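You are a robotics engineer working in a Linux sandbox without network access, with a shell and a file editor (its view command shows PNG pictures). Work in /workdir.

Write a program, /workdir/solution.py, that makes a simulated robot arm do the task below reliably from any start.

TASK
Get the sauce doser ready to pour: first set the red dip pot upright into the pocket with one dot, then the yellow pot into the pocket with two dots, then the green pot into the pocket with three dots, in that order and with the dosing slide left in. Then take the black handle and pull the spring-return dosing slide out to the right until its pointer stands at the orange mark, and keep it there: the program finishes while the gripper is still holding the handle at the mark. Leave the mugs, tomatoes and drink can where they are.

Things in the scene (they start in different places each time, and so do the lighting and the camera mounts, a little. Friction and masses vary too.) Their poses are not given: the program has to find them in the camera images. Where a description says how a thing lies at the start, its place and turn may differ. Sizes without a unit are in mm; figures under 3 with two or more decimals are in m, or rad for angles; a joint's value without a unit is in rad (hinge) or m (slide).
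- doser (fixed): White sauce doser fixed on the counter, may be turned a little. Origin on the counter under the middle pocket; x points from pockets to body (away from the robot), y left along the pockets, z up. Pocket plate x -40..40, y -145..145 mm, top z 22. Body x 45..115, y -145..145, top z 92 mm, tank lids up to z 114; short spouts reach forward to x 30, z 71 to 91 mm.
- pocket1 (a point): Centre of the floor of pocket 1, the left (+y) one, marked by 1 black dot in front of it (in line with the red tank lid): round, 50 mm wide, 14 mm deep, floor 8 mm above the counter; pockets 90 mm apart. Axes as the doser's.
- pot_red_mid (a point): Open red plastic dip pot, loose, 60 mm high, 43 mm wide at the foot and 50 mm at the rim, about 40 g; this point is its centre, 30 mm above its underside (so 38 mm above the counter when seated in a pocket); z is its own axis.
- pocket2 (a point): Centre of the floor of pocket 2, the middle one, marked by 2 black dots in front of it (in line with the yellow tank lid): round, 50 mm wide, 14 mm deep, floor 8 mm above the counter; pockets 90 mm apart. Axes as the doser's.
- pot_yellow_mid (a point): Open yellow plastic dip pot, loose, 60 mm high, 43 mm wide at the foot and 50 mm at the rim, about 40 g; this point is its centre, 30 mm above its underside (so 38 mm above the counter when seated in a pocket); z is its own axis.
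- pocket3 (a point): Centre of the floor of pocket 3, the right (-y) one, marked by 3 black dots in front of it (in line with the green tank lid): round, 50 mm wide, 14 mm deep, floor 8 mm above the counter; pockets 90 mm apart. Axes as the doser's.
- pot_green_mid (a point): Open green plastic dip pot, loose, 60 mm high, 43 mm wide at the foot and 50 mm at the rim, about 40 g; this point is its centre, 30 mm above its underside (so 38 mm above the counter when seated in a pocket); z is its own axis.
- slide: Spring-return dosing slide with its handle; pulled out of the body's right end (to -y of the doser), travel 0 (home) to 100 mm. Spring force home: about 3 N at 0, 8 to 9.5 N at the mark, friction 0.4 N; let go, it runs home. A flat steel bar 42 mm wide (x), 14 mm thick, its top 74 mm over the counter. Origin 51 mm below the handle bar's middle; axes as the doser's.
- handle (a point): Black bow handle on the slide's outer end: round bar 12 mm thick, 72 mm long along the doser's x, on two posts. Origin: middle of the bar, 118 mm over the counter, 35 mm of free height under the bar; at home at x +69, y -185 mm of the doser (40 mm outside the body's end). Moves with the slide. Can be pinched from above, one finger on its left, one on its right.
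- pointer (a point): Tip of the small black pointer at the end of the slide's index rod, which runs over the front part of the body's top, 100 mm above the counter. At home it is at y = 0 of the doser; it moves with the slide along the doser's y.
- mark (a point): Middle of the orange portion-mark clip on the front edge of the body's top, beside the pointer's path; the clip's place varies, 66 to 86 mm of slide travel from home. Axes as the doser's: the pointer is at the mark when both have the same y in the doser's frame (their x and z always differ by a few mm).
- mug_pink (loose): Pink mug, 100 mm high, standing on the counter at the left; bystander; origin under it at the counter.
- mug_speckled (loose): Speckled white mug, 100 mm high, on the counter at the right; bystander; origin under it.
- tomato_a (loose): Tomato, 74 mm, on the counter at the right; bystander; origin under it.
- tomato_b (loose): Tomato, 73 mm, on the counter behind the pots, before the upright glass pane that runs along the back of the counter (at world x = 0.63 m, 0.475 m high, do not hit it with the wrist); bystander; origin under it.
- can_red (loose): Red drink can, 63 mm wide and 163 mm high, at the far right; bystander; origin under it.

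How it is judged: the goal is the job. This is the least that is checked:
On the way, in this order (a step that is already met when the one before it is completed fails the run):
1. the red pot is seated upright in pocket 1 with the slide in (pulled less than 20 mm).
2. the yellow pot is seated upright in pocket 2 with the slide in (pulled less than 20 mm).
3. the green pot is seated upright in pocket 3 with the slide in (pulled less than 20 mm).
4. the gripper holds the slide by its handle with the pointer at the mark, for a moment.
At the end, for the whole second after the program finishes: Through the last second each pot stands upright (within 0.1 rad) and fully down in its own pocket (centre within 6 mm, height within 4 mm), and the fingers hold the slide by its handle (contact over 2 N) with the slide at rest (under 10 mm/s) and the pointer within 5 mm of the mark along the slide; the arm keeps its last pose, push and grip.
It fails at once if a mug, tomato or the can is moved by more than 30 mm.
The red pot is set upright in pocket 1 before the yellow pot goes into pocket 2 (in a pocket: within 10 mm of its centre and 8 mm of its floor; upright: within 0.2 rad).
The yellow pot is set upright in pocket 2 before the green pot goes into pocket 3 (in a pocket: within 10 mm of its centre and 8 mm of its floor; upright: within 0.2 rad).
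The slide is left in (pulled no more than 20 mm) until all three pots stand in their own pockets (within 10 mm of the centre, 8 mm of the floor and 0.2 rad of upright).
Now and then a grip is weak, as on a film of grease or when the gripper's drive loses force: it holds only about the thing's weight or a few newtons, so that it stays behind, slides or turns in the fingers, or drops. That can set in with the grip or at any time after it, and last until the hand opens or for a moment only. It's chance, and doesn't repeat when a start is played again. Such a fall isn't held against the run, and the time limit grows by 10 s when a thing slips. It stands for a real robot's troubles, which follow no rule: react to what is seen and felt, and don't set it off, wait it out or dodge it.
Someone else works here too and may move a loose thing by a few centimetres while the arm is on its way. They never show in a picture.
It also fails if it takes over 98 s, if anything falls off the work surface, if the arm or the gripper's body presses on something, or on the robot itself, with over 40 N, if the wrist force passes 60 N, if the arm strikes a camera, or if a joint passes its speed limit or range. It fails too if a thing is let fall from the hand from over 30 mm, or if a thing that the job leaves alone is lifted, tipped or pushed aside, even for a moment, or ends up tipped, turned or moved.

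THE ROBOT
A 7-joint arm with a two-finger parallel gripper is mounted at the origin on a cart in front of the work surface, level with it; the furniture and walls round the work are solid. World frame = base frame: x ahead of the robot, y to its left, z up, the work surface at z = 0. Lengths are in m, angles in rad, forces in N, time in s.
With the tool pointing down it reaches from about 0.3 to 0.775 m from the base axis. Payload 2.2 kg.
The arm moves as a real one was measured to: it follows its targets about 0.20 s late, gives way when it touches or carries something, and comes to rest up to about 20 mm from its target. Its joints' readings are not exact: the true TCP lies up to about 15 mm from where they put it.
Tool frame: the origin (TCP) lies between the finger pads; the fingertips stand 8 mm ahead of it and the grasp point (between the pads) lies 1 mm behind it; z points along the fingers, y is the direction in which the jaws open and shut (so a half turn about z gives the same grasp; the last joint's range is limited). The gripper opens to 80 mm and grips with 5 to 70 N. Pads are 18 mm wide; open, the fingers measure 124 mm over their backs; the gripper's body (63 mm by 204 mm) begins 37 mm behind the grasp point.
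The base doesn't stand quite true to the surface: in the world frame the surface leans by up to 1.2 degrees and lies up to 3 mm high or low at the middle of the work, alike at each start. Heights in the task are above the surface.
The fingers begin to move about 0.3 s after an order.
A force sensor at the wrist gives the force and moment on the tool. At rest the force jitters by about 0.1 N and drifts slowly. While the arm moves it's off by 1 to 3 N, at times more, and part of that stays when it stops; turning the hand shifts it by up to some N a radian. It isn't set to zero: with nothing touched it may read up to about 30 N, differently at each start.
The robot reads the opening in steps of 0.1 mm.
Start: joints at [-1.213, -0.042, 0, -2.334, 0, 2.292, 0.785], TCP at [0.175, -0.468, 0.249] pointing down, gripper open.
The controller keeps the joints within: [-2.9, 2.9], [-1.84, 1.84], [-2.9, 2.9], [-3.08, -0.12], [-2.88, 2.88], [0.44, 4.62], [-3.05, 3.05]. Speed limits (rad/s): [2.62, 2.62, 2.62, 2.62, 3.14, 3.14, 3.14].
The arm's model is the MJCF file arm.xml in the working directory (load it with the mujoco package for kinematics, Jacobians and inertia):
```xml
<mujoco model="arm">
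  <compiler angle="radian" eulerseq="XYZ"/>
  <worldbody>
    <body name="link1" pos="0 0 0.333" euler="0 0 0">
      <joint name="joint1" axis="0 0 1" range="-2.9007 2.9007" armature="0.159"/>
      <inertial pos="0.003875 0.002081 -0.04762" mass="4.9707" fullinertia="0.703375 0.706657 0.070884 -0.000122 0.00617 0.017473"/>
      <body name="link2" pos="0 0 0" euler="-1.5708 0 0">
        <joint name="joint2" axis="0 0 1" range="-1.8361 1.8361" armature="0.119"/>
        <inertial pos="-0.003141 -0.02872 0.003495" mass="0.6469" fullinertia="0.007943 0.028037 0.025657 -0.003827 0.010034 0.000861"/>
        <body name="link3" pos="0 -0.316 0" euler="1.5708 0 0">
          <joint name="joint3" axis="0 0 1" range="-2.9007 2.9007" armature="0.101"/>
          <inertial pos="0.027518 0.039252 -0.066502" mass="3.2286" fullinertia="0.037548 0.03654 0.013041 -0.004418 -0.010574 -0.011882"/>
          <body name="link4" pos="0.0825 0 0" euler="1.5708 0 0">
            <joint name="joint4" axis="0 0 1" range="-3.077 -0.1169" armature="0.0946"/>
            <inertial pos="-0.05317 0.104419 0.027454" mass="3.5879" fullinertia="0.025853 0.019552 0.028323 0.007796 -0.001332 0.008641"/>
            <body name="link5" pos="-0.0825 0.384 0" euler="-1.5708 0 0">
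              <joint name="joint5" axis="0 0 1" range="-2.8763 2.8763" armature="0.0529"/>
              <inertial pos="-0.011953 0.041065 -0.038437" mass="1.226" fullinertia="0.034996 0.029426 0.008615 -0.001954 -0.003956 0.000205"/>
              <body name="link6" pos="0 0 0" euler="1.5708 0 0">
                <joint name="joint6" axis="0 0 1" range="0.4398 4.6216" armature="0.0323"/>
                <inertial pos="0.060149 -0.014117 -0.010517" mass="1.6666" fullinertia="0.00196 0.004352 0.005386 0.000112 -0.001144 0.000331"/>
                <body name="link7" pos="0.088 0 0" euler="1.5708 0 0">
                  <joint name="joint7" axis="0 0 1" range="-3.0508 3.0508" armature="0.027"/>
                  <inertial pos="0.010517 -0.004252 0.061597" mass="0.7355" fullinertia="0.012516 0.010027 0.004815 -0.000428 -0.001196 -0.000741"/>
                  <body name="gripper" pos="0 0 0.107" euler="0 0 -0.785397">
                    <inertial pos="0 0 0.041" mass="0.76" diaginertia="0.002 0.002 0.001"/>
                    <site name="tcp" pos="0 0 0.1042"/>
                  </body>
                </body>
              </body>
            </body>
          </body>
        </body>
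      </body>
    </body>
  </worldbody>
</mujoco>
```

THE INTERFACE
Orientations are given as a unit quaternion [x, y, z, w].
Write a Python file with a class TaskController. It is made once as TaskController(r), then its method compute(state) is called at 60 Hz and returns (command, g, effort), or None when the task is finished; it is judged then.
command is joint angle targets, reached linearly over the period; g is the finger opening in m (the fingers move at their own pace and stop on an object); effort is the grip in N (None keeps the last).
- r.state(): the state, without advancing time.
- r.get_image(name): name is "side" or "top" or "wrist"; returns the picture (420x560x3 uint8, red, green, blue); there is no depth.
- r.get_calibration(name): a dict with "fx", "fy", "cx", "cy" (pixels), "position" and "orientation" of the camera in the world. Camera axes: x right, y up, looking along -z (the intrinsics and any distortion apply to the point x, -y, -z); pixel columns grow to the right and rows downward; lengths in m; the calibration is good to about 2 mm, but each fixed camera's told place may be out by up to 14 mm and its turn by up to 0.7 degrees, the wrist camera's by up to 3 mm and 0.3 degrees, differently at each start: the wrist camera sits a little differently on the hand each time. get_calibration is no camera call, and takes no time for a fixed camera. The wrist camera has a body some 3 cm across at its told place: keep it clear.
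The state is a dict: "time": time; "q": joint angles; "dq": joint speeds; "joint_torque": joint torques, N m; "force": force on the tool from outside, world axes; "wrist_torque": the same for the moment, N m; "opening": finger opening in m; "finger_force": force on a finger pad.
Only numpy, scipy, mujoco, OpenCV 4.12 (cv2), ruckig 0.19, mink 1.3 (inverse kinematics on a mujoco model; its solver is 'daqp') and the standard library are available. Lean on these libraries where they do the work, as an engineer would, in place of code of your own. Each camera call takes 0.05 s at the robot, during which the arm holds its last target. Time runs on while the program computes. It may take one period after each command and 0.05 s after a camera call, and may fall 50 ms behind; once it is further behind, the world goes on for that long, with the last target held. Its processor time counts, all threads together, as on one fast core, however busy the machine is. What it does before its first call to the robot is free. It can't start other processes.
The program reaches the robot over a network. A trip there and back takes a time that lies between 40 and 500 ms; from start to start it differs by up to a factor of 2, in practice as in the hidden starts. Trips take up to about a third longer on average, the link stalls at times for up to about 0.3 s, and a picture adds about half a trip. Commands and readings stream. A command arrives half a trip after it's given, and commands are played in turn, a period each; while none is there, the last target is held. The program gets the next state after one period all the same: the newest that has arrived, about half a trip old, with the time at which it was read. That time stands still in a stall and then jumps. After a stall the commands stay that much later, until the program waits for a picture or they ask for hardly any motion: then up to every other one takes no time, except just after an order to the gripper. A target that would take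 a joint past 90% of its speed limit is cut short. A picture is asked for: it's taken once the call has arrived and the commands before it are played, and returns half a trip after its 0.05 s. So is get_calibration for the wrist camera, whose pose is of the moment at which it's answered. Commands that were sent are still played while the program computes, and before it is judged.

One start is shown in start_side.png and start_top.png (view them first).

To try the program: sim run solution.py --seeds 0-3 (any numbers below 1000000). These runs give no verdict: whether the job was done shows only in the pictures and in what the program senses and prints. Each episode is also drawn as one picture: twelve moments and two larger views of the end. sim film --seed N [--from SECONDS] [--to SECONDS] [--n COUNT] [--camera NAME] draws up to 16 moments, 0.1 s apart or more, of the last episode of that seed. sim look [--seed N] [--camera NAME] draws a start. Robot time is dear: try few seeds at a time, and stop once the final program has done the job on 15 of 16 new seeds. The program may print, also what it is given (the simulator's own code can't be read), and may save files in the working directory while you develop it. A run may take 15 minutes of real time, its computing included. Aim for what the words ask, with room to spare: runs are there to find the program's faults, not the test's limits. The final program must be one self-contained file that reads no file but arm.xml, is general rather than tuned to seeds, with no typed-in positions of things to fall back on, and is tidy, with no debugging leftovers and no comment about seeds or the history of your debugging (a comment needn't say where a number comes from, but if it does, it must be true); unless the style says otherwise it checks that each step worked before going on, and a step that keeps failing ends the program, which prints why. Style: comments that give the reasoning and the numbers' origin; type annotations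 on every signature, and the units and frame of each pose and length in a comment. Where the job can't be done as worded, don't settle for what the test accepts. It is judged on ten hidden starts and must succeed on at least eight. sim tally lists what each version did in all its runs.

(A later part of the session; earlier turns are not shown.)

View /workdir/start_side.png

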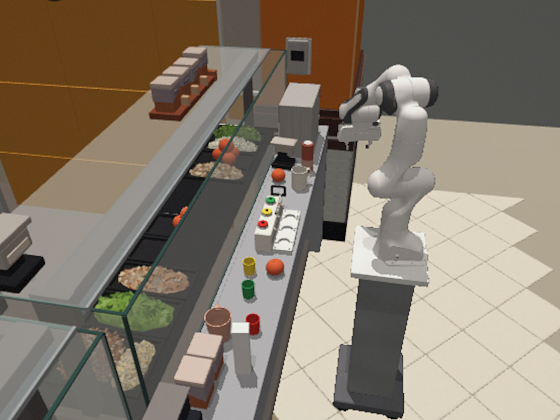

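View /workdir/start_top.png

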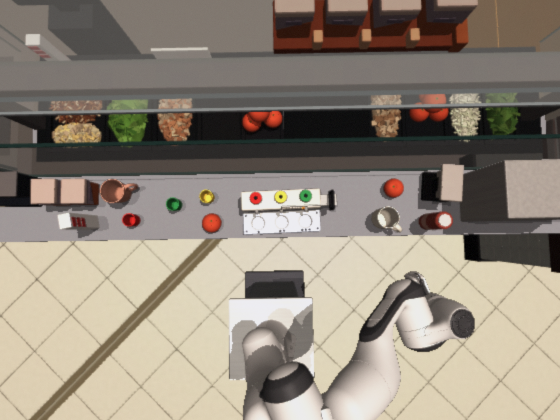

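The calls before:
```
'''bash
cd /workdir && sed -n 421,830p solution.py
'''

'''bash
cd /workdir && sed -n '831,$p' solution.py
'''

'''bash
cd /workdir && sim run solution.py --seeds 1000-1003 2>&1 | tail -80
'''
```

```text
    return doser, things


def mug_handle_heading(view: View, colour: Colour, mug: Thing) -> float | None:
    """Direction (rad about z) in which the mug's handle sticks out, if it shows."""
    pixels = np.argwhere(view.mask(colour))[:, ::-1].astype(float)
    arms = (view.at_height(pixels, 0.06) - mug.centre)[:, :2]
    # Only the side that faces the pots matters; brown boxes stand on the other one.
    near = (np.linalg.norm(arms, axis=1) < 0.095) & (arms[:, 1] < 0)
    pixel = np.linalg.norm(mug.centre - view.position) / view.lens[0]  # m
    arms = arms[near][view.outside(mug.points(SHAPE["mug"]), pixels[near]) > 0.008 / pixel]
    if len(arms) * pixel ** 2 < 1e-4:
        return None
    return float(np.median(np.arctan2(arms[:, 1], arms[:, 0])))


class WristCamera:
    """Builds wrist views, and fits the doser's pose and the camera's mount to the plate's spots."""

    def __init__(self, calibration: dict[str, Any], q: Array) -> None:
        # The robot tells the camera's pose from its uncorrected joint readings q (rad).
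        model = mujoco.MjModel.from_xml_path("arm.xml")
        data = mujoco.MjData(model)
        data.qpos[:] = q
        mujoco.mj_kinematics(model, data)
        position, axes = data.site_xpos[0], data.site_xmat[0].reshape(3, 3)
        told = view_from(calibration, np.zeros(0))
        self.lens = told.lens
        self.offset = axes.T @ (told.position - position)  # tool frame, m
        self.turn = axes.T @ told.axes
        self.error = np.zeros(6)  # of the mount: shift (m) and rotation vector (rad), tool frame
        self.sightings: list[tuple[tuple[Array, Array], Array, Array]] = []  # TCP, spots, pixels

    def view(self, image: Array, tcp: tuple[Array, Array], error: Array | None = None) -> View:
        """The view for a picture taken with the TCP at (position in m, axes)."""
        error = self.error if error is None else error
        return View(image, self.lens, tcp[0] + tcp[1] @ (self.offset + error[:3]),
                    tcp[1] @ Rotation.from_rotvec(error[3:]).as_matrix() @ self.turn)

    def locate_doser(self, image: Array, tcp: tuple[Array, Array], doser: Array,
                     doubt: float) -> Array | None:
        """Better doser pose, given one good to `doubt` (m); None if too few spots show."""
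        view = self.view(image, tcp)
        pixels = view.dark_spots()
        if len(pixels) == 0:
            return None
        seen = view.at_height(pixels, PLATE_TOP + doser[2])
        # Try laying each spot of the model on each one seen, and keep the best overlay.
        best, gaps = 0.0, None
        for turn in (0.0, -0.03, 0.03) if doubt > FINE_DOUBT else (0.0,):  # rad
            model = from_doser(doser + [0, 0, 0, turn], SPOTS)
            shifts = (seen[None] - model[:, None]).reshape(-1, 3)
            for shift in shifts[np.linalg.norm(shifts, axis=1) < doubt]:
                trial = np.linalg.norm(model[:, None] + shift - seen[None], axis=2)
                score = np.exp(-trial.min(axis=1) / 0.003).sum()
                if score > best:
                    best, gaps = score, trial
        if gaps is None:
            return None
        matched = gaps.min(axis=1) < 0.004
        if matched.sum() < (5 if doubt > FINE_DOUBT else 2):
            return None
        self.sightings.append((tcp, SPOTS[matched], pixels[gaps.argmin(axis=1)[matched]]))

        # The doser stands on the counter, and the task bounds the mount's error.
        spread = np.array([0.0005, 0.002, 0.002, 0.002, 0.003, 0.003, 0.003])

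        def residuals(x: Array) -> Array:
            misses = [self.view(image, at, x[4:]).project(from_doser(x[:4], spots)) - found
                      for at, spots, found in self.sightings]
            return np.r_[np.vstack(misses).ravel(), 0.4 * np.r_[x[2], x[4:]] / spread]

        x = least_squares(residuals, np.r_[doser, self.error], loss="soft_l1", f_scale=0.5,
                          x_scale=0.002, max_nfev=20, ftol=1e-4).x
        self.error = x[4:]
        return x[:4]


def view_from(calibration: dict[str, Any], image: Array) -> View:
    """A view with the camera where the robot says it is (world frame, within 1 degree of the
    counter frame)."""
    return View(image, np.array([calibration[key] for key in ("fx", "fy", "cx", "cy")]),
                np.array(calibration["position"]),
                Rotation.from_quat(calibration["orientation"]).as_matrix() @ FLIP)


# ------------------------------------------------------------------------------ clearance

POT_OPENING = 0.066  # 8 mm of play on each side of a pot's rim, m
# Boxes round the hand as pairs of opposite corners, tool frame, m: the body, the wrist above
# it, the camera, and each finger's tip and root at POT_OPENING. The body and the fingers'
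# roots are as the task gives them; the rest is estimated with some to spare.
HAND_BOXES = np.array(
    [[(-0.0315, -0.102, -0.16), (0.0315, 0.102, -0.038)],
     [(-0.05, -0.05, -0.24), (0.05, 0.05, -0.1)],
     [(0.06, -0.044, -0.12), (0.1, -0.004, -0.065)]]
    + [[(-0.01, side * POT_OPENING / 2, top), (0.01, side * (POT_OPENING / 2 + thick), end)]
       for side in (-1, 1)
       for thick, top, end in [(0.013, -0.012, 0.008), (0.022, -0.038, -0.012)]])
HAND_CORNERS = np.vstack([grid(*box.T) for box in HAND_BOXES])
MIN_GAP = 0.005  # m; a wrist measurement and the arm are each good to 1 or 2 mm
# Pitches at which the wrist, and on the other side the camera, still clear the counter, rad.
LEAN_RANGE = (-1.05, 0.8)
STEEP = 0.45  # rad; beyond this pitch the camera or the body hangs about as low as the fingers
SELF_RIGHTING = 0.48  # rad; let go so tilted, a pot rocks upright (it tips at atan(21.5 / 30))
OPEN_X = 0.48  # the hand can turn freely here, clear of the glass, m


def gap_to_furniture(poses: Array) -> Array:
    """For each hand pose, the gap (m) to the glass, the fittings or the counter."""
    corners = poses[:, :3, None] + hand_axes(poses[:, 3:]) @ HAND_CORNERS.T
    return np.min([GLASS_X - corners[:, 0], FITTINGS_Y - corners[:, 1], corners[:, 2]], axis=(0, 2))


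def gap_to_things(poses: Array, obstacles: Array) -> Array:
    """For each hand pose, the gap (m, negative inside) to obstacle points (counter frame)."""
    local = ((obstacles[None] - poses[:, None, :3]) @ hand_axes(poses[:, 3:])).astype(np.float32)
    gap = np.ones(len(poses))
    for one, other in HAND_BOXES.astype(np.float32):
        x, y, z = np.moveaxis(np.abs(local - (one + other) / 2) - np.abs(one - other) / 2, 2, 0)
        away = np.sqrt(np.maximum(x, 0) ** 2 + np.maximum(y, 0) ** 2 + np.maximum(z, 0) ** 2)
        within = np.minimum(np.maximum(np.maximum(x, y), z), 0)
        gap = np.minimum(gap, (away + within).min(axis=1, initial=1.0))
    return gap


def room_for_hand(poses: Array, obstacles: Array) -> Array:
    """For hand poses close together, the gap (m) to everything when coming down from above."""
    tcp = poses[0, :3]
    near = obstacles[(np.linalg.norm(obstacles[:, :2] - tcp[:2], axis=1) < 0.17)
                     & (obstacles[:, 2] > tcp[2] - 0.04)]
    near = np.vstack([near, near[near[:, 2] > tcp[2] + 0.02] - 0.03 * UP])  # met on the way down
    return np.minimum(gap_to_furniture(poses), gap_to_things(poses, near))


def plan_grasp(pot: Thing, obstacles: Array) -> tuple[Array, float]:
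    """The hand pose for gripping a pot across its width below the rim, and its gap (m).

    The long gripper body passes lower than the mug and the doser, with the glass close behind,
    so the hand is turned until it clears them. Failing that it grips higher up, and failing
    that it leans. A fallen pot is gripped from above, so that leaning the hand will stand it up.
    """
    middle = np.arctan2(pot.centre[1], pot.centre[0]) + np.pi / 4  # yaw with joint 7 at zero
    if pot.tilt() < 0.25:
        yaws = np.radians(np.arange(70, 256, 5))
        upright, pitches = grid(yaws, [0], [0]), [0, 0.2, 0.35]
        # (depth of the TCP under the rim in m, angles, gap needed in m). At 13 mm the rim is
        # above the pads, so the pot's taper helps to hold it.
        choices = [(0.013, upright, 2 * MIN_GAP), (0.008, upright, MIN_GAP),
                   (0.008, grid(yaws, pitches, [0, -0.1, 0.1, -0.2, 0.2]), MIN_GAP),
                   (0.005, grid(yaws, pitches, [0, -0.15, 0.15, -0.27, 0.27]), 0.0)]
    else:
        heading = np.arctan2(pot.axis[1], pot.axis[0])
        # Lean the hand towards the rim by enough that the pot can be set down within
        # SELF_RIGHTING of upright, with the camera over either the rim or the foot.
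        leans = np.array([0.0, 0.15, 0.3, 0.45, 0.6, 0.75])
        back, forth = (leans[pot.tilt() - leans < abs(end) + SELF_RIGHTING] for end in LEAN_RANGE)
        angles = np.vstack([grid([heading, heading + 2 * np.pi], back, [0]),
                            grid([heading - np.pi, heading + np.pi], -forth, [0])])
        choices = [(0.015, angles, 0.002)]
    for depth, angles, needed in choices:
        angles = angles[np.abs(angles[:, 0] - middle) < 2.85]
        point = pot.centre + pot.axis * (POT_HALF - depth)
        poses = np.c_[np.tile(point, (len(angles), 1)), angles]
        gaps = room_for_hand(poses, obstacles)
        # Beyond 15 mm more room buys nothing, and the plainest grasp wins.
        awkward = np.abs(angles - [np.pi, 0, 0]) @ [0.001, 0.006, 0.015]
        best = np.argmax(np.where(gaps >= needed, np.minimum(gaps, 0.015) - awkward, -1))
        if gaps[best] >= needed:
            return poses[best], float(gaps[best])
    raise StepFailed("there is no room for the hand to grip it")


def upright_pose(held: Thing, centre: Array, yaw: float) -> Array:
    """The hand pose at this yaw that has a held pot (tool frame) upright at `centre` (m)."""
    x, y, z = FLIP @ held.axis
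    angles = np.array([yaw, -np.arcsin(x), np.arctan2(y, z)])
    return np.r_[centre - hand_axes(angles) @ held.centre, angles]


def set_down_pose(held: Thing, spot: Array, yaw: float) -> Array:
    """The hand pose at this yaw that rests a held pot (tool frame) on the counter at spot[:2]
    (m), as nearly upright as the hand can lean."""
    angles = upright_pose(held, spot, yaw)[3:]
    angles[1] = np.clip(angles[1], *LEAN_RANGE)
    axes = hand_axes(angles)
    foot = axes @ (held.centre - POT_HALF * held.axis)
    lowest = (held.points(SHAPE[POTS[0]]) @ axes[2]).min()
    return np.r_[spot[:2] - foot[:2], -lowest, angles]


def plan_set_down(held: Thing, hand: Array, obstacles: Array) -> tuple[Array, float]:
    """The nearest open spot (m) for standing a held pot (tool frame), and the yaw to do it at."""
    pitch = upright_pose(held, hand[:3], hand[3])[4]
    steep = abs(pitch) > STEEP
    spots = grid(np.arange(-0.04, 0.061, 0.02) + OPEN_X, np.arange(0.1, 0.53, 0.02), [POT_HALF])
    apart = np.linalg.norm(spots[:, None, :2] - obstacles[None, :, :2], axis=2).min(axis=1)
    # Near the base the arm is too close to singular to lean the hand. A steep lean needs more
    # reach still, and more room, because the pot's rim then overhangs its foot.
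    min_reach, min_apart = (0.55, 0.06) if steep else (0.52, 0.045)
    spots = spots[(apart > min_apart) & (np.linalg.norm(spots[:, :2], axis=1) > min_reach)]
    spots = spots[np.argsort(np.linalg.norm(spots[:, :2] - hand[:2], axis=1))]
    upright_hands = grid(np.linspace(1.6, 3.8, 12), [0], [0])
    for regrip_room, spot in itertools.product((3 * MIN_GAP, 1.5 * MIN_GAP), spots):
        # A steep lean goes towards the robot, where the wrist is off the counter.
        inwards = np.arctan2(spot[1], spot[0]) + np.pi * (pitch > 0)
        yaws = inwards + np.array([0.0, -0.2, 0.2]) if steep else hand[3:4]
        gaps = room_for_hand(np.array([set_down_pose(held, spot, yaw) for yaw in yaws]), obstacles)
        regrips = np.c_[np.tile(spot + 0.02 * UP, (len(upright_hands), 1)), upright_hands]
        if gaps.max() > MIN_GAP and room_for_hand(regrips, obstacles).max() > regrip_room:
            return spot, float(yaws[np.argmax(gaps > MIN_GAP)])
    raise StepFailed("there is no open place to stand it")


def carry_height(start: Array, goal: Array, hang: float, obstacles: Array) -> float:
    """Lowest TCP height (m) at which the hand, and a pot whose foot hangs `hang` (m) under the
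    TCP, pass everything between two poses. The lower it is, the less harm a slip does."""
    path = np.linspace(start, goal, 30)
    beside = np.linalg.norm(obstacles[None, :, :2] - path[:, None, :2], axis=2).min(axis=0)
    path[:, 2] = obstacles[beside < 0.036, 2].max(initial=0.0) + 0.012 + hang
    while path[0, 2] < 0.15 and gap_to_things(path, obstacles[beside < 0.13]).min() < 0.01:
        path[:, 2] += 0.01
    return float(path[0, 2])


# -------------------------------------------------------------------------------- the job

ATTEMPTS = 4
FREE_HEIGHT = 0.15  # TCP height at which the empty hand passes the lids and the handle, m
LOOK_HEIGHT = 0.20  # TCP height from which the wrist camera sees a pot's neighbours too, m
FAST, SLOW = 0.4, 0.05  # TCP speeds in the open and near contact, m/s
TCP_ACCELERATION = 1.2  # m/s^2
POT_GRIP, HANDLE_GRIP = 25.0, 50.0  # N, far above a pot's 0.4 N and the spring's 9.5 N
HANDLE_THICKNESS = 0.012  # m
JAM_FORCE = 14.0  # N: the spring's 9.5, its friction, and the 3 that the sensor may be off
# A tomato is some 63 mm high and the slide's underside is at 60 mm. The slide was measured to
# meet it 14.5 mm from its centre, and to jam on it; this is that less 2.5 mm of doubt, m.
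TOMATO_TOP_RADIUS = 0.012
SPRING_HOME, SPRING_MARK = 3.0, 8.7  # the slide's spring force as the task gives it, N


class TaskController:
    """Runs the job as a generator that advances by one control period per compute() call."""

    def __init__(self, r: Any) -> None:
        self.arm = Arm()
        self.robot = r
        self.state: State = r.state()
        self.pose = self.arm.start_at(self.state["q"])  # commanded hand pose
        self.joints = self.arm.planned  # true angles for that pose, rad
        self.push = np.zeros(3)  # force that the TCP is to exert, N, counter frame
        self.opening, self.effort = 0.08, POT_GRIP  # m, N
        self.doser = np.zeros(4)  # x, y, z (m), yaw (rad), counter frame
        self.things: dict[str, Thing] = {}
        self.mug_heading = -np.pi / 2  # rad; its handle is taken to face the pots until seen

        calibration = r.get_calibration("wrist")
        # The call's round trip plus the arm's own lag: how late a command's effect shows, s.
        self.delay = r.state()["time"] - self.state["time"] + 0.15
        self.wrist = WristCamera(calibration, r.state()["q"])
        self.job = self.run()

    def compute(self, state: State) -> tuple[Array, float, float] | None:
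        """Joint targets (rad), finger opening (m) and grip (N), or None at the end."""
        self.state = state
        try:
            next(self.job)
        except StopIteration:
            return None
        except (StepFailed, CannotBeDone) as failure:
            self.report(f"stopping: {failure}")
            return None
        return self.arm.command(self.joints, self.push), self.opening, self.effort

    def report(self, text: str) -> None:
        """Print a line of progress."""
        print(f"{self.state['time']:5.1f} s  {text}")

    def run(self) -> Step:
        """The whole job."""
        yield from self.map_scene()
        for name in POTS:
            yield from self.insist(f"seating the {name} pot", self.load_pot, name)
        travel = yield from self.insist("reading the mark", self.read_mark)
        yield from self.insist("pulling the slide", self.pull_slide, travel)

    def insist(self, what: str, step: Callable[..., Step], *arguments: Any) -> Step:
        """Run a step until its checks pass, at most ATTEMPTS times."""
        for _ in range(ATTEMPTS):
            try:
                return (yield from step(*arguments))
            except StepFailed as failure:
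                self.report(f"{what}: {failure}")
        raise StepFailed(f"{what} failed {ATTEMPTS} times")

    # Motion and sensing.

    def tcp(self) -> tuple[Array, Array]:
        """Measured TCP position (m) and tool axes, counter frame."""
        return self.arm.tcp(self.state["q"])

    def wait(self, seconds: float) -> Step:
        """Hold still for this long on the robot's clock."""
        end = self.state["time"] + seconds
        while self.state["time"] < end:
            yield

    def move(self, goal: Array, speed: float = FAST,
             stop: Callable[[], bool] | None = None) -> Step:
        """Move straight to a pose at `speed` (m/s); tells whether stop() made it brake early."""
        if np.abs(goal - self.pose).max() < 1e-4:
            return False
        start, path = self.pose, self.arm.solve_line(self.joints, self.pose, goal)
        if path is None:
            raise StepFailed("the arm cannot reach there")
        # Progress is counted in the time that the way takes at full speed, of the TCP or of the
        # busiest joint; ruckig then shapes the start and the stop.
        distance = np.linalg.norm((goal - start)[:3])
        joint_times = (np.abs(np.diff(path, axis=0)) / JOINT_SPEED).max(axis=1)
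        times = gaussian_filter1d(np.maximum(joint_times, distance / speed / len(joint_times)), 2)
        progress = np.r_[0, np.cumsum(times)]
        way = CubicSpline(progress, np.c_[np.linspace(start, goal, len(path)), path])
        ramp = max(distance / TCP_ACCELERATION, 0.35 * joint_times.sum()) / progress[-1]  # s
        request, result = ruckig.InputParameter(1), ruckig.OutputParameter(1)
        request.current_position, request.target_position = [0.0], [progress[-1]]
        request.max_velocity, request.max_acceleration = [1.0], [1 / ramp]
        request.max_jerk = [7 / ramp]
        timer, working, stopped = ruckig.Ruckig(1, DT), True, False
        while working:
            if stop is not None and stop():
                stopped = True
                request.control_interface = ruckig.ControlInterface.Velocity
            working = timer.update(request, result) == ruckig.Result.Working
            result.pass_to_input(request)
            self.pose, self.joints = np.split(way(min(result.new_position[0], progress[-1])), [6])
            yield
        return stopped

    def settle(self) -> Step:
        """Wait until the commands sent have played out and the arm is at rest."""
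        yield from self.wait(self.delay)
        end = self.state["time"] + 1.0
        while np.abs(self.state["dq"]).max() > 0.01 and self.state["time"] < end:
            yield

    def at_height(self, z: float) -> Array:
        """The commanded pose with its height changed to z (m)."""
        return np.r_[self.pose[:2], z, self.pose[3:]]

    def travel(self, goal: Array) -> Step:
        """Take the hand to a pose, crossing the counter above everything on it."""
        leaning = max(abs(self.pose[4]), abs(goal[4])) > STEEP
        height = LOOK_HEIGHT if leaning else FREE_HEIGHT
        yield from self.move(self.at_height(max(self.pose[2], height)))
        above = np.r_[goal[:2], max(goal[2], height), goal[3:]]
        gaps = gap_to_furniture(np.linspace(self.pose, above, 20))
        if leaning or gaps.min() < min(gaps[0], gaps[-1], MIN_GAP):  # turn away from the glass
            for end in (self.pose, goal):
                yield from self.move(np.array([min(end[0], OPEN_X), end[1], height, end[3], 0, 0]))
        yield from self.move(above)
        yield from self.move(goal)

    def lower(self, goal: Array) -> Step:
        """Move slowly to a pose, feeling for contact; returns how far short it ends (m)."""
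        free = self.state["force"]
        # The reading is off by up to 3 N while the arm moves.
        yield from self.move(goal, SLOW, lambda: np.linalg.norm(self.state["force"] - free) > 6)
        yield from self.settle()
        return float(np.linalg.norm(self.tcp()[0] - goal[:3]))

    def fingers(self, opening: float, effort: float) -> Step:
        """Order the fingers to an opening (m) with a grip (N); wait until they arrive or clamp."""
        closing = opening < self.opening
        self.opening, self.effort = opening, effort
        end = self.state["time"] + self.delay + 1.5
        while abs(self.state["opening"] - opening) > 0.002 and self.state["time"] < end:
            if closing and self.state["finger_force"] > 0.8 * effort:
                return
            yield

    def look(self, doser_doubt: float = 0.0) -> Step:
        """Settle and return a wrist view; refit the doser first if its doubt (m) is given."""
        yield from self.settle()
        image = self.robot.get_image("wrist")
        self.state = self.robot.state()
        if doser_doubt:
            doser = self.wrist.locate_doser(image, self.tcp(), self.doser, doser_doubt)
            if doser is not None:
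                self.doser = doser
            elif doser_doubt > FINE_DOUBT:
                raise StepFailed("the plate's dots are not in the wrist picture")
        return self.wrist.view(image, self.tcp())

    def doser_pose(self, point: Any, yaw: float = np.pi) -> Array:
        """Hand pose pointing down at a doser-frame point (m). At a yaw of pi from the doser's
        the jaws lie along the pockets and the camera is on the robot's side."""
        return np.r_[from_doser(self.doser, np.array(point)), self.doser[3] + yaw, 0, 0]

    # The map.

    def map_scene(self) -> Step:
        """Find everything from above, then fix the doser and the camera's mount from close by."""
        top = view_from(self.robot.get_calibration("top"), self.robot.get_image("top"))
        self.doser, self.things = survey(top)
        if "mug" in self.things:
            self.find_mug_handle(top, TOP_COLOUR["mug"])
        rough = self.doser
        # Two views a quarter turn apart tell the mount's error from the doser's position.
        for yaw in (np.pi / 2, np.pi):
            yield from self.insist("finding the doser", self.sight_doser, yaw)
```

```text
        for thing in self.things.values():  # the top camera is as far off for these
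            thing.centre[:2] += (self.doser - rough)[:2]
        for name in [name for name in SHAPE if name not in self.things]:
            # The top camera has missed it, so search the counter left of the doser.
            self.things[name] = standing(name, self.doser[:3] + [0, DOSER_LEFT + 0.25, 0])
            yield from self.insist(f"finding '{name}'", self.find, name)

    def sight_doser(self, yaw: float) -> Step:
        """Look at the whole plate, with the hand at this yaw (rad) from the doser's."""
        yield from self.travel(self.doser_pose([0.0, 0.0, LOOK_HEIGHT + 0.02], yaw))
        yield from self.look(ROUGH_DOUBT)

    def find_mug_handle(self, view: View, colour: Colour) -> None:
        """Note which way the mug's handle sticks out, if the view shows it."""
        heading = mug_handle_heading(view, colour, self.things["mug"])
        if heading is not None:
            self.mug_heading = heading

    def obstacles(self, skip: str) -> Array:
        """Points (m, counter frame) on everything but the named pot."""
        handle = Rotation.from_euler("z", self.mug_heading).apply(MUG_HANDLE)
        return np.vstack([from_doser(self.doser, DOSER_POINTS), handle + self.things["mug"].centre]
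                         + [thing.points(SHAPE[name]) for name, thing in self.things.items()
                            if name != skip])

    def sight(self, view: View, name: str, reach: float, may_have_fallen: bool = False) -> bool:
        """Update a thing from a wrist view, if it shows within `reach` (m) of where it was."""
        known = self.things[name]
        lids = view.project(from_doser(self.doser, LIDS))  # they have the pots' colours
        fits = []
        for outline in view.outlines(WRIST_COLOUR[name], 400):
            guess = view.at_height(centroid(outline), known.centre[2])
            edge = view.sharpen(outline)
            if (np.linalg.norm(guess - known.centre) > reach or len(edge) < MIN_EDGE
                    or guess[0] > GLASS_X + 0.02
                    or np.linalg.norm(lids - centroid(outline), axis=1).min() < 25):
                continue
            fits.append(fit_standing(view, name, edge, guess))
            if fits[-1][1] < 0.8:  # partly hidden, or not standing on the counter
                fits.append(fit_standing(view, name, edge, known.centre))
            if may_have_fallen and max(share for _, share in fits) < 0.8:
                pot, share = fit_free(view, name, edge, known)
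                if share < 0.85:
                    pot, share = fit_fallen(view, name, edge, guess)
                if 0.015 < pot.centre[2] < 0.15:  # on the counter or the doser
                    fits.append((pot, 0.85 * share))  # a freer fit must be clearly better
        thing, share = max(fits, key=lambda fit: fit[1], default=(known, 0.0))
        if share < (0.45 if may_have_fallen else 0.3):
            return False
        self.things[name] = thing
        return True

    def find(self, name: str) -> Step:
        """Look down on a thing and its neighbours, searching along the counter if it is lost;
        returns the view."""
        x, y, _ = self.things[name].centre
        for along in (0.0, -0.2, 0.2):
            yield from self.travel(np.array([min(x + 0.02, OPEN_X + 0.03),
                                             np.clip(y + 0.02 + along, -0.3, 0.54),
                                             LOOK_HEIGHT, np.pi, 0, 0]))
            view = yield from self.look()
            if self.sight(view, name, 0.5, may_have_fallen=name in POTS):
                break
        else:
            raise StepFailed("it is not to be seen")
        for other, thing in self.things.items():
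            close = np.linalg.norm(thing.centre - self.things[name].centre) < 0.22
            if other != name and close and to_doser(self.doser, thing.centre)[1] > DOSER_LEFT:
                if self.sight(view, other, 0.1) and other == "mug":
                    self.find_mug_handle(view, WRIST_COLOUR["mug"])
        return view

    # The pots.

    def load_pot(self, name: str) -> Step:
        """Bring a pot to its pocket, by way of an open place if the hand must lean to grip it."""
        self.opening = POT_OPENING
        for _ in range(ATTEMPTS):
            view = yield from self.find(name)
            if self.is_seated(view, name):
                return
            held = yield from self.grip_pot(name)
            if (yield from self.deliver(name, held)):
                return
        raise StepFailed("it cannot be brought to where an upright hand can grip it")

    def grip_pot(self, name: str) -> Step:
        """Close the fingers on a pot; returns the pot in the tool frame."""
        for _ in range(ATTEMPTS):
            planned = self.things[name]
            grasp, gap = plan_grasp(planned, self.obstacles(name))
            # Someone may move the pot meanwhile, so look again from just over it.
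            yield from self.travel(grasp + (0.035 if planned.tilt() < 0.25 else 0.05) * RISE)
            view = yield from self.look()
            if not self.sight(view, name, 0.1, may_have_fallen=True):
                raise StepFailed("it is gone from under the hand")
            pot = self.things[name]
            shift = pot.centre - planned.centre
            if np.linalg.norm(shift) < 0.004 and pot.axis @ planned.axis > 0.99:
                break
        else:
            raise StepFailed("it keeps moving")
        if (yield from self.lower(grasp + np.r_[shift, 0, 0, 0])) > 0.005:
            raise StepFailed("the hand met something on the way down")
        position, axes = self.tcp()
        yield from self.fingers(0.0, POT_GRIP)
        if not (self.holding_pot() and self.gripping_firmly()):
            yield from self.fingers(POT_OPENING, POT_GRIP)
            raise StepFailed("the fingers have no firm hold on it")
        self.report(f"{name} pot gripped with {gap * 1000:.0f} mm of room")
        # Closing has centred the pot between the jaws, at y = 0.
        return Thing(axes.T @ (pot.centre - position) * [1, 0, 1], axes.T @ pot.axis)

    def holding_pot(self) -> bool:
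        """Whether the fingers stand about as far apart as a pot is wide (43 to 50 mm)."""
        return 0.040 < self.state["opening"] < 0.056

    def gripping_firmly(self) -> bool:
        """Whether the pads press with at least half of the force ordered."""
        return self.state["finger_force"] > 0.5 * self.effort

    def carry(self, name: str, goal: Array, speed: float = FAST) -> Step:
        """Move with a pot in the hand; if it drops, stop and note where to look for it."""
        for _ in self.move(goal, speed, lambda: not self.holding_pot()):
            if self.holding_pot():
                self.things[name] = standing(name, self.tcp()[0])
            yield
        if not self.holding_pot():
            raise StepFailed("it has slipped out of the fingers")

    def lift(self, height: float) -> Step:
        """Raise a gripped pot to a TCP height (m); put it straight back if the grip weakens."""
        start = self.pose
        if (yield from self.move(self.at_height(height), FAST, lambda: not self.gripping_firmly())):
            yield from self.settle()
            if self.holding_pot():
                yield from self.lower(start)
                yield from self.fingers(POT_OPENING, POT_GRIP)
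            raise StepFailed("the grip gave way")

    def deliver(self, name: str, held: Thing) -> Step:
        """Put a held pot (tool frame) down; tells whether that was in its pocket."""
        grasp, before = self.pose, self.things[name]
        upright_hand = np.hypot(*held.axis[:2]) < 0.08  # rad between the pot and the fingers
        try:
            yield from (self.seat_pot if upright_hand else self.stand_in_open)(name, held)
        except StepFailed:
            if self.opening == 0.0 and self.holding_pot():  # never start over with a pot in hand
                yield from self.move(self.at_height(LOOK_HEIGHT))
                yield from self.travel(np.r_[grasp[:2], LOOK_HEIGHT, grasp[3:]])
                yield from self.move(grasp + 0.025 * RISE)
                yield from self.lower(grasp)
                yield from self.fingers(POT_OPENING, POT_GRIP)
                self.things[name] = before
            raise
        return bool(upright_hand)

    def see_held(self, name: str, expected: Thing) -> Step:
        """Measure the held pot, and the doser if it shows; pots are in the tool frame."""
        view = yield from self.look(FINE_DOUBT)
        position, axes = self.tcp()
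        guess = Thing(position + axes @ expected.centre, axes @ expected.axis)
        edge = outline_near(view, name, guess)
        if len(edge) < MIN_EDGE or not self.holding_pot():
            raise StepFailed("it has slipped out of the fingers")
        pot, share = fit_free(view, name, edge, guess)
        if share < 0.3:
            raise StepFailed("it has shifted too far in the fingers")
        return Thing(axes.T @ (pot.centre - position), axes.T @ pot.axis)

    def stand_in_open(self, name: str, held: Thing) -> Step:
        """Stand a held pot (tool frame) upright where the hand has room all round it."""
        obstacles = self.obstacles(name)
        spot, yaw = plan_set_down(held, self.pose, obstacles)
        goal = set_down_pose(held, spot, yaw)
        if max(abs(self.pose[4]), abs(goal[4])) > STEEP:
            yield from self.lift(LOOK_HEIGHT)
            yield from self.travel(goal + 0.02 * RISE)
        else:
            height = carry_height(self.pose, goal, goal[2], obstacles)
            yield from self.lift(height)
            yield from self.carry(name, np.r_[goal[:2], height, goal[3:]])
            yield from self.carry(name, goal + 0.012 * RISE, 0.2)
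        self.things[name] = standing(name, spot)
        held = yield from self.see_held(name, held)
        yield from self.lower(set_down_pose(held, spot, yaw))
        yield from self.fingers(POT_OPENING, POT_GRIP)
        yield from self.move(self.pose + 0.03 * RISE, SLOW if abs(goal[4]) > STEEP else FAST)
        self.report(f"{name} pot stood in the open")

    def over_pocket(self, name: str, held: Thing, height: float, back: float = 0.0) -> Array:
        """Hand pose with the held pot (tool frame) upright, its foot `height` (m) over its
        pocket's floor and `back` (m) from it towards the robot."""
        centre = from_doser(self.doser, POCKET[name] + [-back, 0, POT_HALF + height])
        return upright_pose(held, centre, self.doser[3] + np.pi)

    def seat_pot(self, name: str, held: Thing) -> Step:
        """Carry a held pot (tool frame) into its pocket, let go and check how it stands."""
        approach = self.over_pocket(name, held, 0.0, back=0.01)  # well clear of the spouts
        height = carry_height(self.pose, approach, held.centre[2] + POT_HALF, self.obstacles(name))
        yield from self.lift(height)
        yield from self.carry(name, np.r_[approach[:2], height, approach[3:]])
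        # The foot has only 3.5 mm of play in the pocket, so stop with it 10 mm over the plate
        # and measure pot and plate in one picture.
        yield from self.carry(name, self.over_pocket(name, held, 0.024), 0.2)
        held = yield from self.see_held(name, held)
        if np.hypot(*held.axis[:2]) > 0.12:  # rad; too much lean so near the base
            yield from self.stand_in_open(name, held)
            raise StepFailed("it has turned in the fingers")
        yield from self.carry(name, self.over_pocket(name, held, 0.019), SLOW)
        short = yield from self.lower(self.over_pocket(name, held, 0.0))
        yield from self.fingers(POT_OPENING, POT_GRIP)
        self.things[name] = self.seated(name)
        if short > 0.008:
            raise StepFailed("it does not go down into its pocket")
        yield from self.move(self.at_height(FREE_HEIGHT))
        view = yield from self.look()
        if not self.is_seated(view, name):
            raise StepFailed("it does not stand in its pocket")

    def seated(self, name: str) -> Thing:
        """The pot as it should stand in its pocket."""
        return Thing(from_doser(self.doser, POCKET[name] + POT_HALF * UP), UP)

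    def is_seated(self, view: View, name: str) -> bool:
        """Whether the view shows the pot upright on its pocket's floor.

        A pot that has missed stands 14 mm higher or leans on the pocket's edge. Either way its
        rim does not fit that of a seated pot within the pocket's 3.5 mm of play.
        """
        seated = self.seated(name)
        edge = outline_near(view, name, seated)
        mouth = from_doser(self.doser, rings([(0.025, PLATE_TOP)]) + POCKET[name] * [1, 1, 0])
        edge = edge[view.outside(mouth, edge) > 0]  # the plate hides the foot
        if len(edge) < MIN_EDGE:
            return False
        pot, share = fit_outline(view, name, edge, lambda x: Thing(seated.centre + np.r_[x, 0], UP),
                                 np.full(2, 0.01))
        miss = np.linalg.norm(pot.centre - seated.centre)
        if share < 0.4 or miss > 0.005:
            return False
        self.report(f"{name} pot is seated, {miss * 1000:.1f} mm off centre")
        return True

    # The slide.

    def read_mark(self) -> Step:
        """Check all three pots, and return the slide's travel to the mark (m)."""
        # Straight in front of the clip (the camera is 24 mm right of the TCP), its height
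        # hardly affects where along the slide it appears.
        yield from self.travel(self.doser_pose([0.02, 0.024 - np.mean(MARK_TRAVEL), 0.21]))
        view = yield from self.look(FINE_DOUBT)
        for name in POTS:
            if not self.is_seated(view, name):
                yield from self.load_pot(name)
        for outline in view.outlines(WRIST_COLOUR["mark"], 60):
            x, y, _ = to_doser(self.doser, view.at_height(centroid(outline), 0.088))
            if abs(x - 0.045) < 0.015 and MARK_TRAVEL[0] - 0.004 < -y < MARK_TRAVEL[1] + 0.004:
                self.report(f"mark at {-y * 1000:.1f} mm of travel")
                return float(-y)
        raise StepFailed("the orange clip is not to be seen")

    def holding_handle(self) -> bool:
        """Whether the fingers are firmly shut on the handle's bar."""
        return abs(self.state["opening"] - HANDLE_THICKNESS) < 0.002 and self.gripping_firmly()

    def slide_to(self, position: float, travel: float,
                 stop: Callable[[], bool] | None = None) -> Step:
        """Command the held slide to `position`, leaning against its spring; the mark is at
        `travel` (both m from home)."""
        for _ in self.move(self.doser_pose(HANDLE_HOME - [0, position, 0]), SLOW, stop):
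            out = (HANDLE_HOME - to_doser(self.doser, self.pose[:3]))[1]
            spring = np.interp(out, [0, 0.005, travel], [0, SPRING_HOME, SPRING_MARK])
            self.push = Rotation.from_euler("z", self.doser[3]).apply([0, -spring, 0])
            yield

    def check_slide_path(self, view: View, travel: float) -> None:
        """Refuse to go on if pulling the slide out by `travel` (m) would push the tomato."""
        for outline in view.outlines(WRIST_COLOUR["tomato"], 1500):
            edge = view.sharpen(outline)
            if len(edge) < MIN_EDGE:
                continue
            guess = view.at_height(centroid(outline), 0.03)
            tomato, share = fit_standing(view, "tomato", edge, guess)
            x, y, _ = to_doser(self.doser, tomato.centre)
            beside = max(abs(x - HANDLE_HOME[0]) - SLIDE_HALF_WIDTH, 0)
            beyond = max(SLIDE_END - travel - y, 0)
            if share > 0.3 and y < SLIDE_END and np.hypot(beside, beyond) < TOMATO_TOP_RADIUS:
                raise CannotBeDone("a tomato stands in the slide's path, and must not be moved")

    def pull_slide(self, travel: float) -> Step:
        """Pinch the handle, pull it out by `travel` (m) and check that it rests there."""
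        self.opening = 0.04
        yield from self.travel(self.doser_pose(HANDLE_HOME + 0.032 * UP))
        self.check_slide_path((yield from self.look(FINE_DOUBT)), travel)
        if (yield from self.lower(self.doser_pose(HANDLE_HOME))) > 0.005:
            raise StepFailed("the hand met something on the way down")
        unloaded = self.state["force"]
        yield from self.fingers(0.0, HANDLE_GRIP)

        def pull() -> float:
            """How hard the slide pulls back on the hand, N along the counter's y."""
            return float((self.state["force"] - unloaded)[1])

        target, jammed = travel, False
        for _ in range(6):
            yield from self.slide_to(target, travel,
                                     lambda: pull() > JAM_FORCE or not self.holding_handle())
            yield from self.look(FINE_DOUBT)
            jammed = pull() > JAM_FORCE - 1
            if jammed or not self.holding_handle():
                break
            # The pointer is out of the camera's sight here, but it moves with the bar, which
            # the fingers hold centred on the TCP.
            miss = travel - (HANDLE_HOME - to_doser(self.doser, self.tcp()[0]))[1]
            self.report(f"slide {miss * 1000:+.1f} mm short of the mark, pulling {pull():.1f} N")
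            if abs(miss) < 0.001 and pull() > SPRING_HOME:
                self.report("done: holding the slide at the mark")
                return
            target = (HANDLE_HOME - to_doser(self.doser, self.pose[:3]))[1] + miss
        problem = "it does not rest at the mark" if self.holding_handle() else "the grip gave way"
        yield from self.slide_to(0.0, travel)  # lead it home, so that it does not snap back
        yield from self.fingers(0.04, HANDLE_GRIP)
        if jammed:
            raise CannotBeDone("something blocks the slide")
        raise StepFailed(problem)
```

```text
seed 1000: ran (52.17 s, 0.44 s of it while the program computed)
  peaks (forces smoothed over 0.04 s; joint_speed as a share of its limit): {'wrist_N': 9.81, 'joint_speed': 0.61}; upsets: ['pot_red was moved 30 mm at 5.4 s']
  printed:
     10.7 s  red pot gripped with 6 mm of room
     16.7 s  red pot is seated, 0.6 mm off centre
     21.8 s  yellow pot gripped with 13 mm of room
     22.7 s  seating the yellow pot: the grip gave way
     27.8 s  yellow pot gripped with 15 mm of room
     33.8 s  yellow pot is seated, 0.3 mm off centre
     38.5 s  green pot gripped with 17 mm of room
     44.0 s  green pot is seated, 1.0 mm off centre
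     45.0 s  red pot is seated, 0.5 mm off centre
     45.0 s  yellow pot is seated, 0.6 mm off centre
     45.0 s  green pot is seated, 1.2 mm off centre
     45.0 s  mark at 82.2 mm of travel
     50.3 s  slide +2.5 mm short of the mark, pulling 9.4 N
     50.8 s  slide +0.5 mm short of the mark, pulling 9.7 N
     50.8 s  done: holding the slide at the mark
seed 1001: ran (48.12 s, 0.2 s of it while the program computed)
  peaks (forces smoothed over 0.04 s; joint_speed as a share of its limit): {'wrist_N': 9.87, 'joint_speed': 0.6}; upsets: ['pot_red was moved 31 mm at 6.0 s']
  printed:
     10.6 s  red pot gripped with 33 mm of room
     16.6 s  red pot is seated, 0.8 mm off centre
     21.5 s  yellow pot gripped with 15 mm of room
     27.3 s  yellow pot is seated, 0.5 mm off centre
     33.0 s  green pot gripped with 31 mm of room
     39.4 s  green pot is seated, 0.6 mm off centre
     40.6 s  red pot is seated, 0.6 mm off centre
     40.6 s  yellow pot is seated, 0.3 mm off centre
     40.6 s  green pot is seated, 0.8 mm off centre
     40.6 s  mark at 82.3 mm of travel
     46.1 s  slide +2.5 mm short of the mark, pulling 9.1 N
     46.8 s  slide +0.4 mm short of the mark, pulling 9.4 N
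     46.8 s  done: holding the slide at the mark
seed 1002: ran (69.74 s, 0.62 s of it while the program computed)
  peaks (forces smoothed over 0.04 s; joint_speed as a share of its limit): {'wrist_N': 9.25, 'joint_speed': 0.6}
  printed:
     10.4 s  red pot gripped with 17 mm of room
     12.3 s  seating the red pot: the grip gave way
     18.0 s  red pot gripped with 15 mm of room
     21.1 s  red pot stood in the open
     26.9 s  red pot gripped with 20 mm of room
     27.8 s  seating the red pot: the grip gave way
     33.1 s  red pot gripped with 20 mm of room
     39.0 s  red pot is seated, 0.8 mm off centre
     44.2 s  yellow pot gripped with 16 mm of room
     50.2 s  yellow pot is seated, 0.8 mm off centre
     55.3 s  green pot gripped with 36 mm of room
     61.1 s  green pot is seated, 0.9 mm off centre
     62.2 s  red pot is seated, 0.3 mm off centre
     62.2 s  yellow pot is seated, 0.7 mm off centre
     62.2 s  green pot is seated, 1.0 mm off centre
     62.2 s  mark at 75.2 mm of travel
     67.8 s  slide +1.6 mm short of the mark, pulling 8.9 N
     68.4 s  slide +0.4 mm short of the mark, pulling 9.1 N
     68.4 s  done: holding the slide at the mark
seed 1003: ran (49.82 s, 0.62 s of it while the program computed)
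  peaks (forces smoothed over 0.04 s; joint_speed as a share of its limit): {'wrist_N': 9.0, 'joint_speed': 0.6}; upsets: ['pot_red was moved 34 mm at 5.4 s']
  printed:
     10.2 s  red pot gripped with 15 mm of room
     16.1 s  red pot is seated, 0.6 mm off centre
     22.1 s  yellow pot gripped with 15 mm of room
     29.1 s  yellow pot is seated, 0.5 mm off centre
     35.1 s  green pot gripped with 34 mm of room
     41.7 s  green pot is seated, 0.7 mm off centre
     42.7 s  red pot is seated, 0.1 mm off centre
     42.7 s  yellow pot is seated, 0.2 mm off centre
     42.7 s  green pot is seated, 0.8 mm off centre
     42.7 s  mark at 71.7 mm of travel
     47.9 s  slide +1.3 mm short of the mark, pulling 8.8 N
     48.5 s  slide +0.3 mm short of the mark, pulling 9.0 N
     48.5 s  done: holding the slide at the mark
seed 1000 drawn, picture: /workdir/pics/film_39_1000.png
seed 1001 drawn, picture: /workdir/pics/film_39_1001.png
seed 1002 drawn, picture: /workdir/pics/film_39_1002.png
seed 1003 drawn, picture: /workdir/pics/film_39_1003.png
4 run
```

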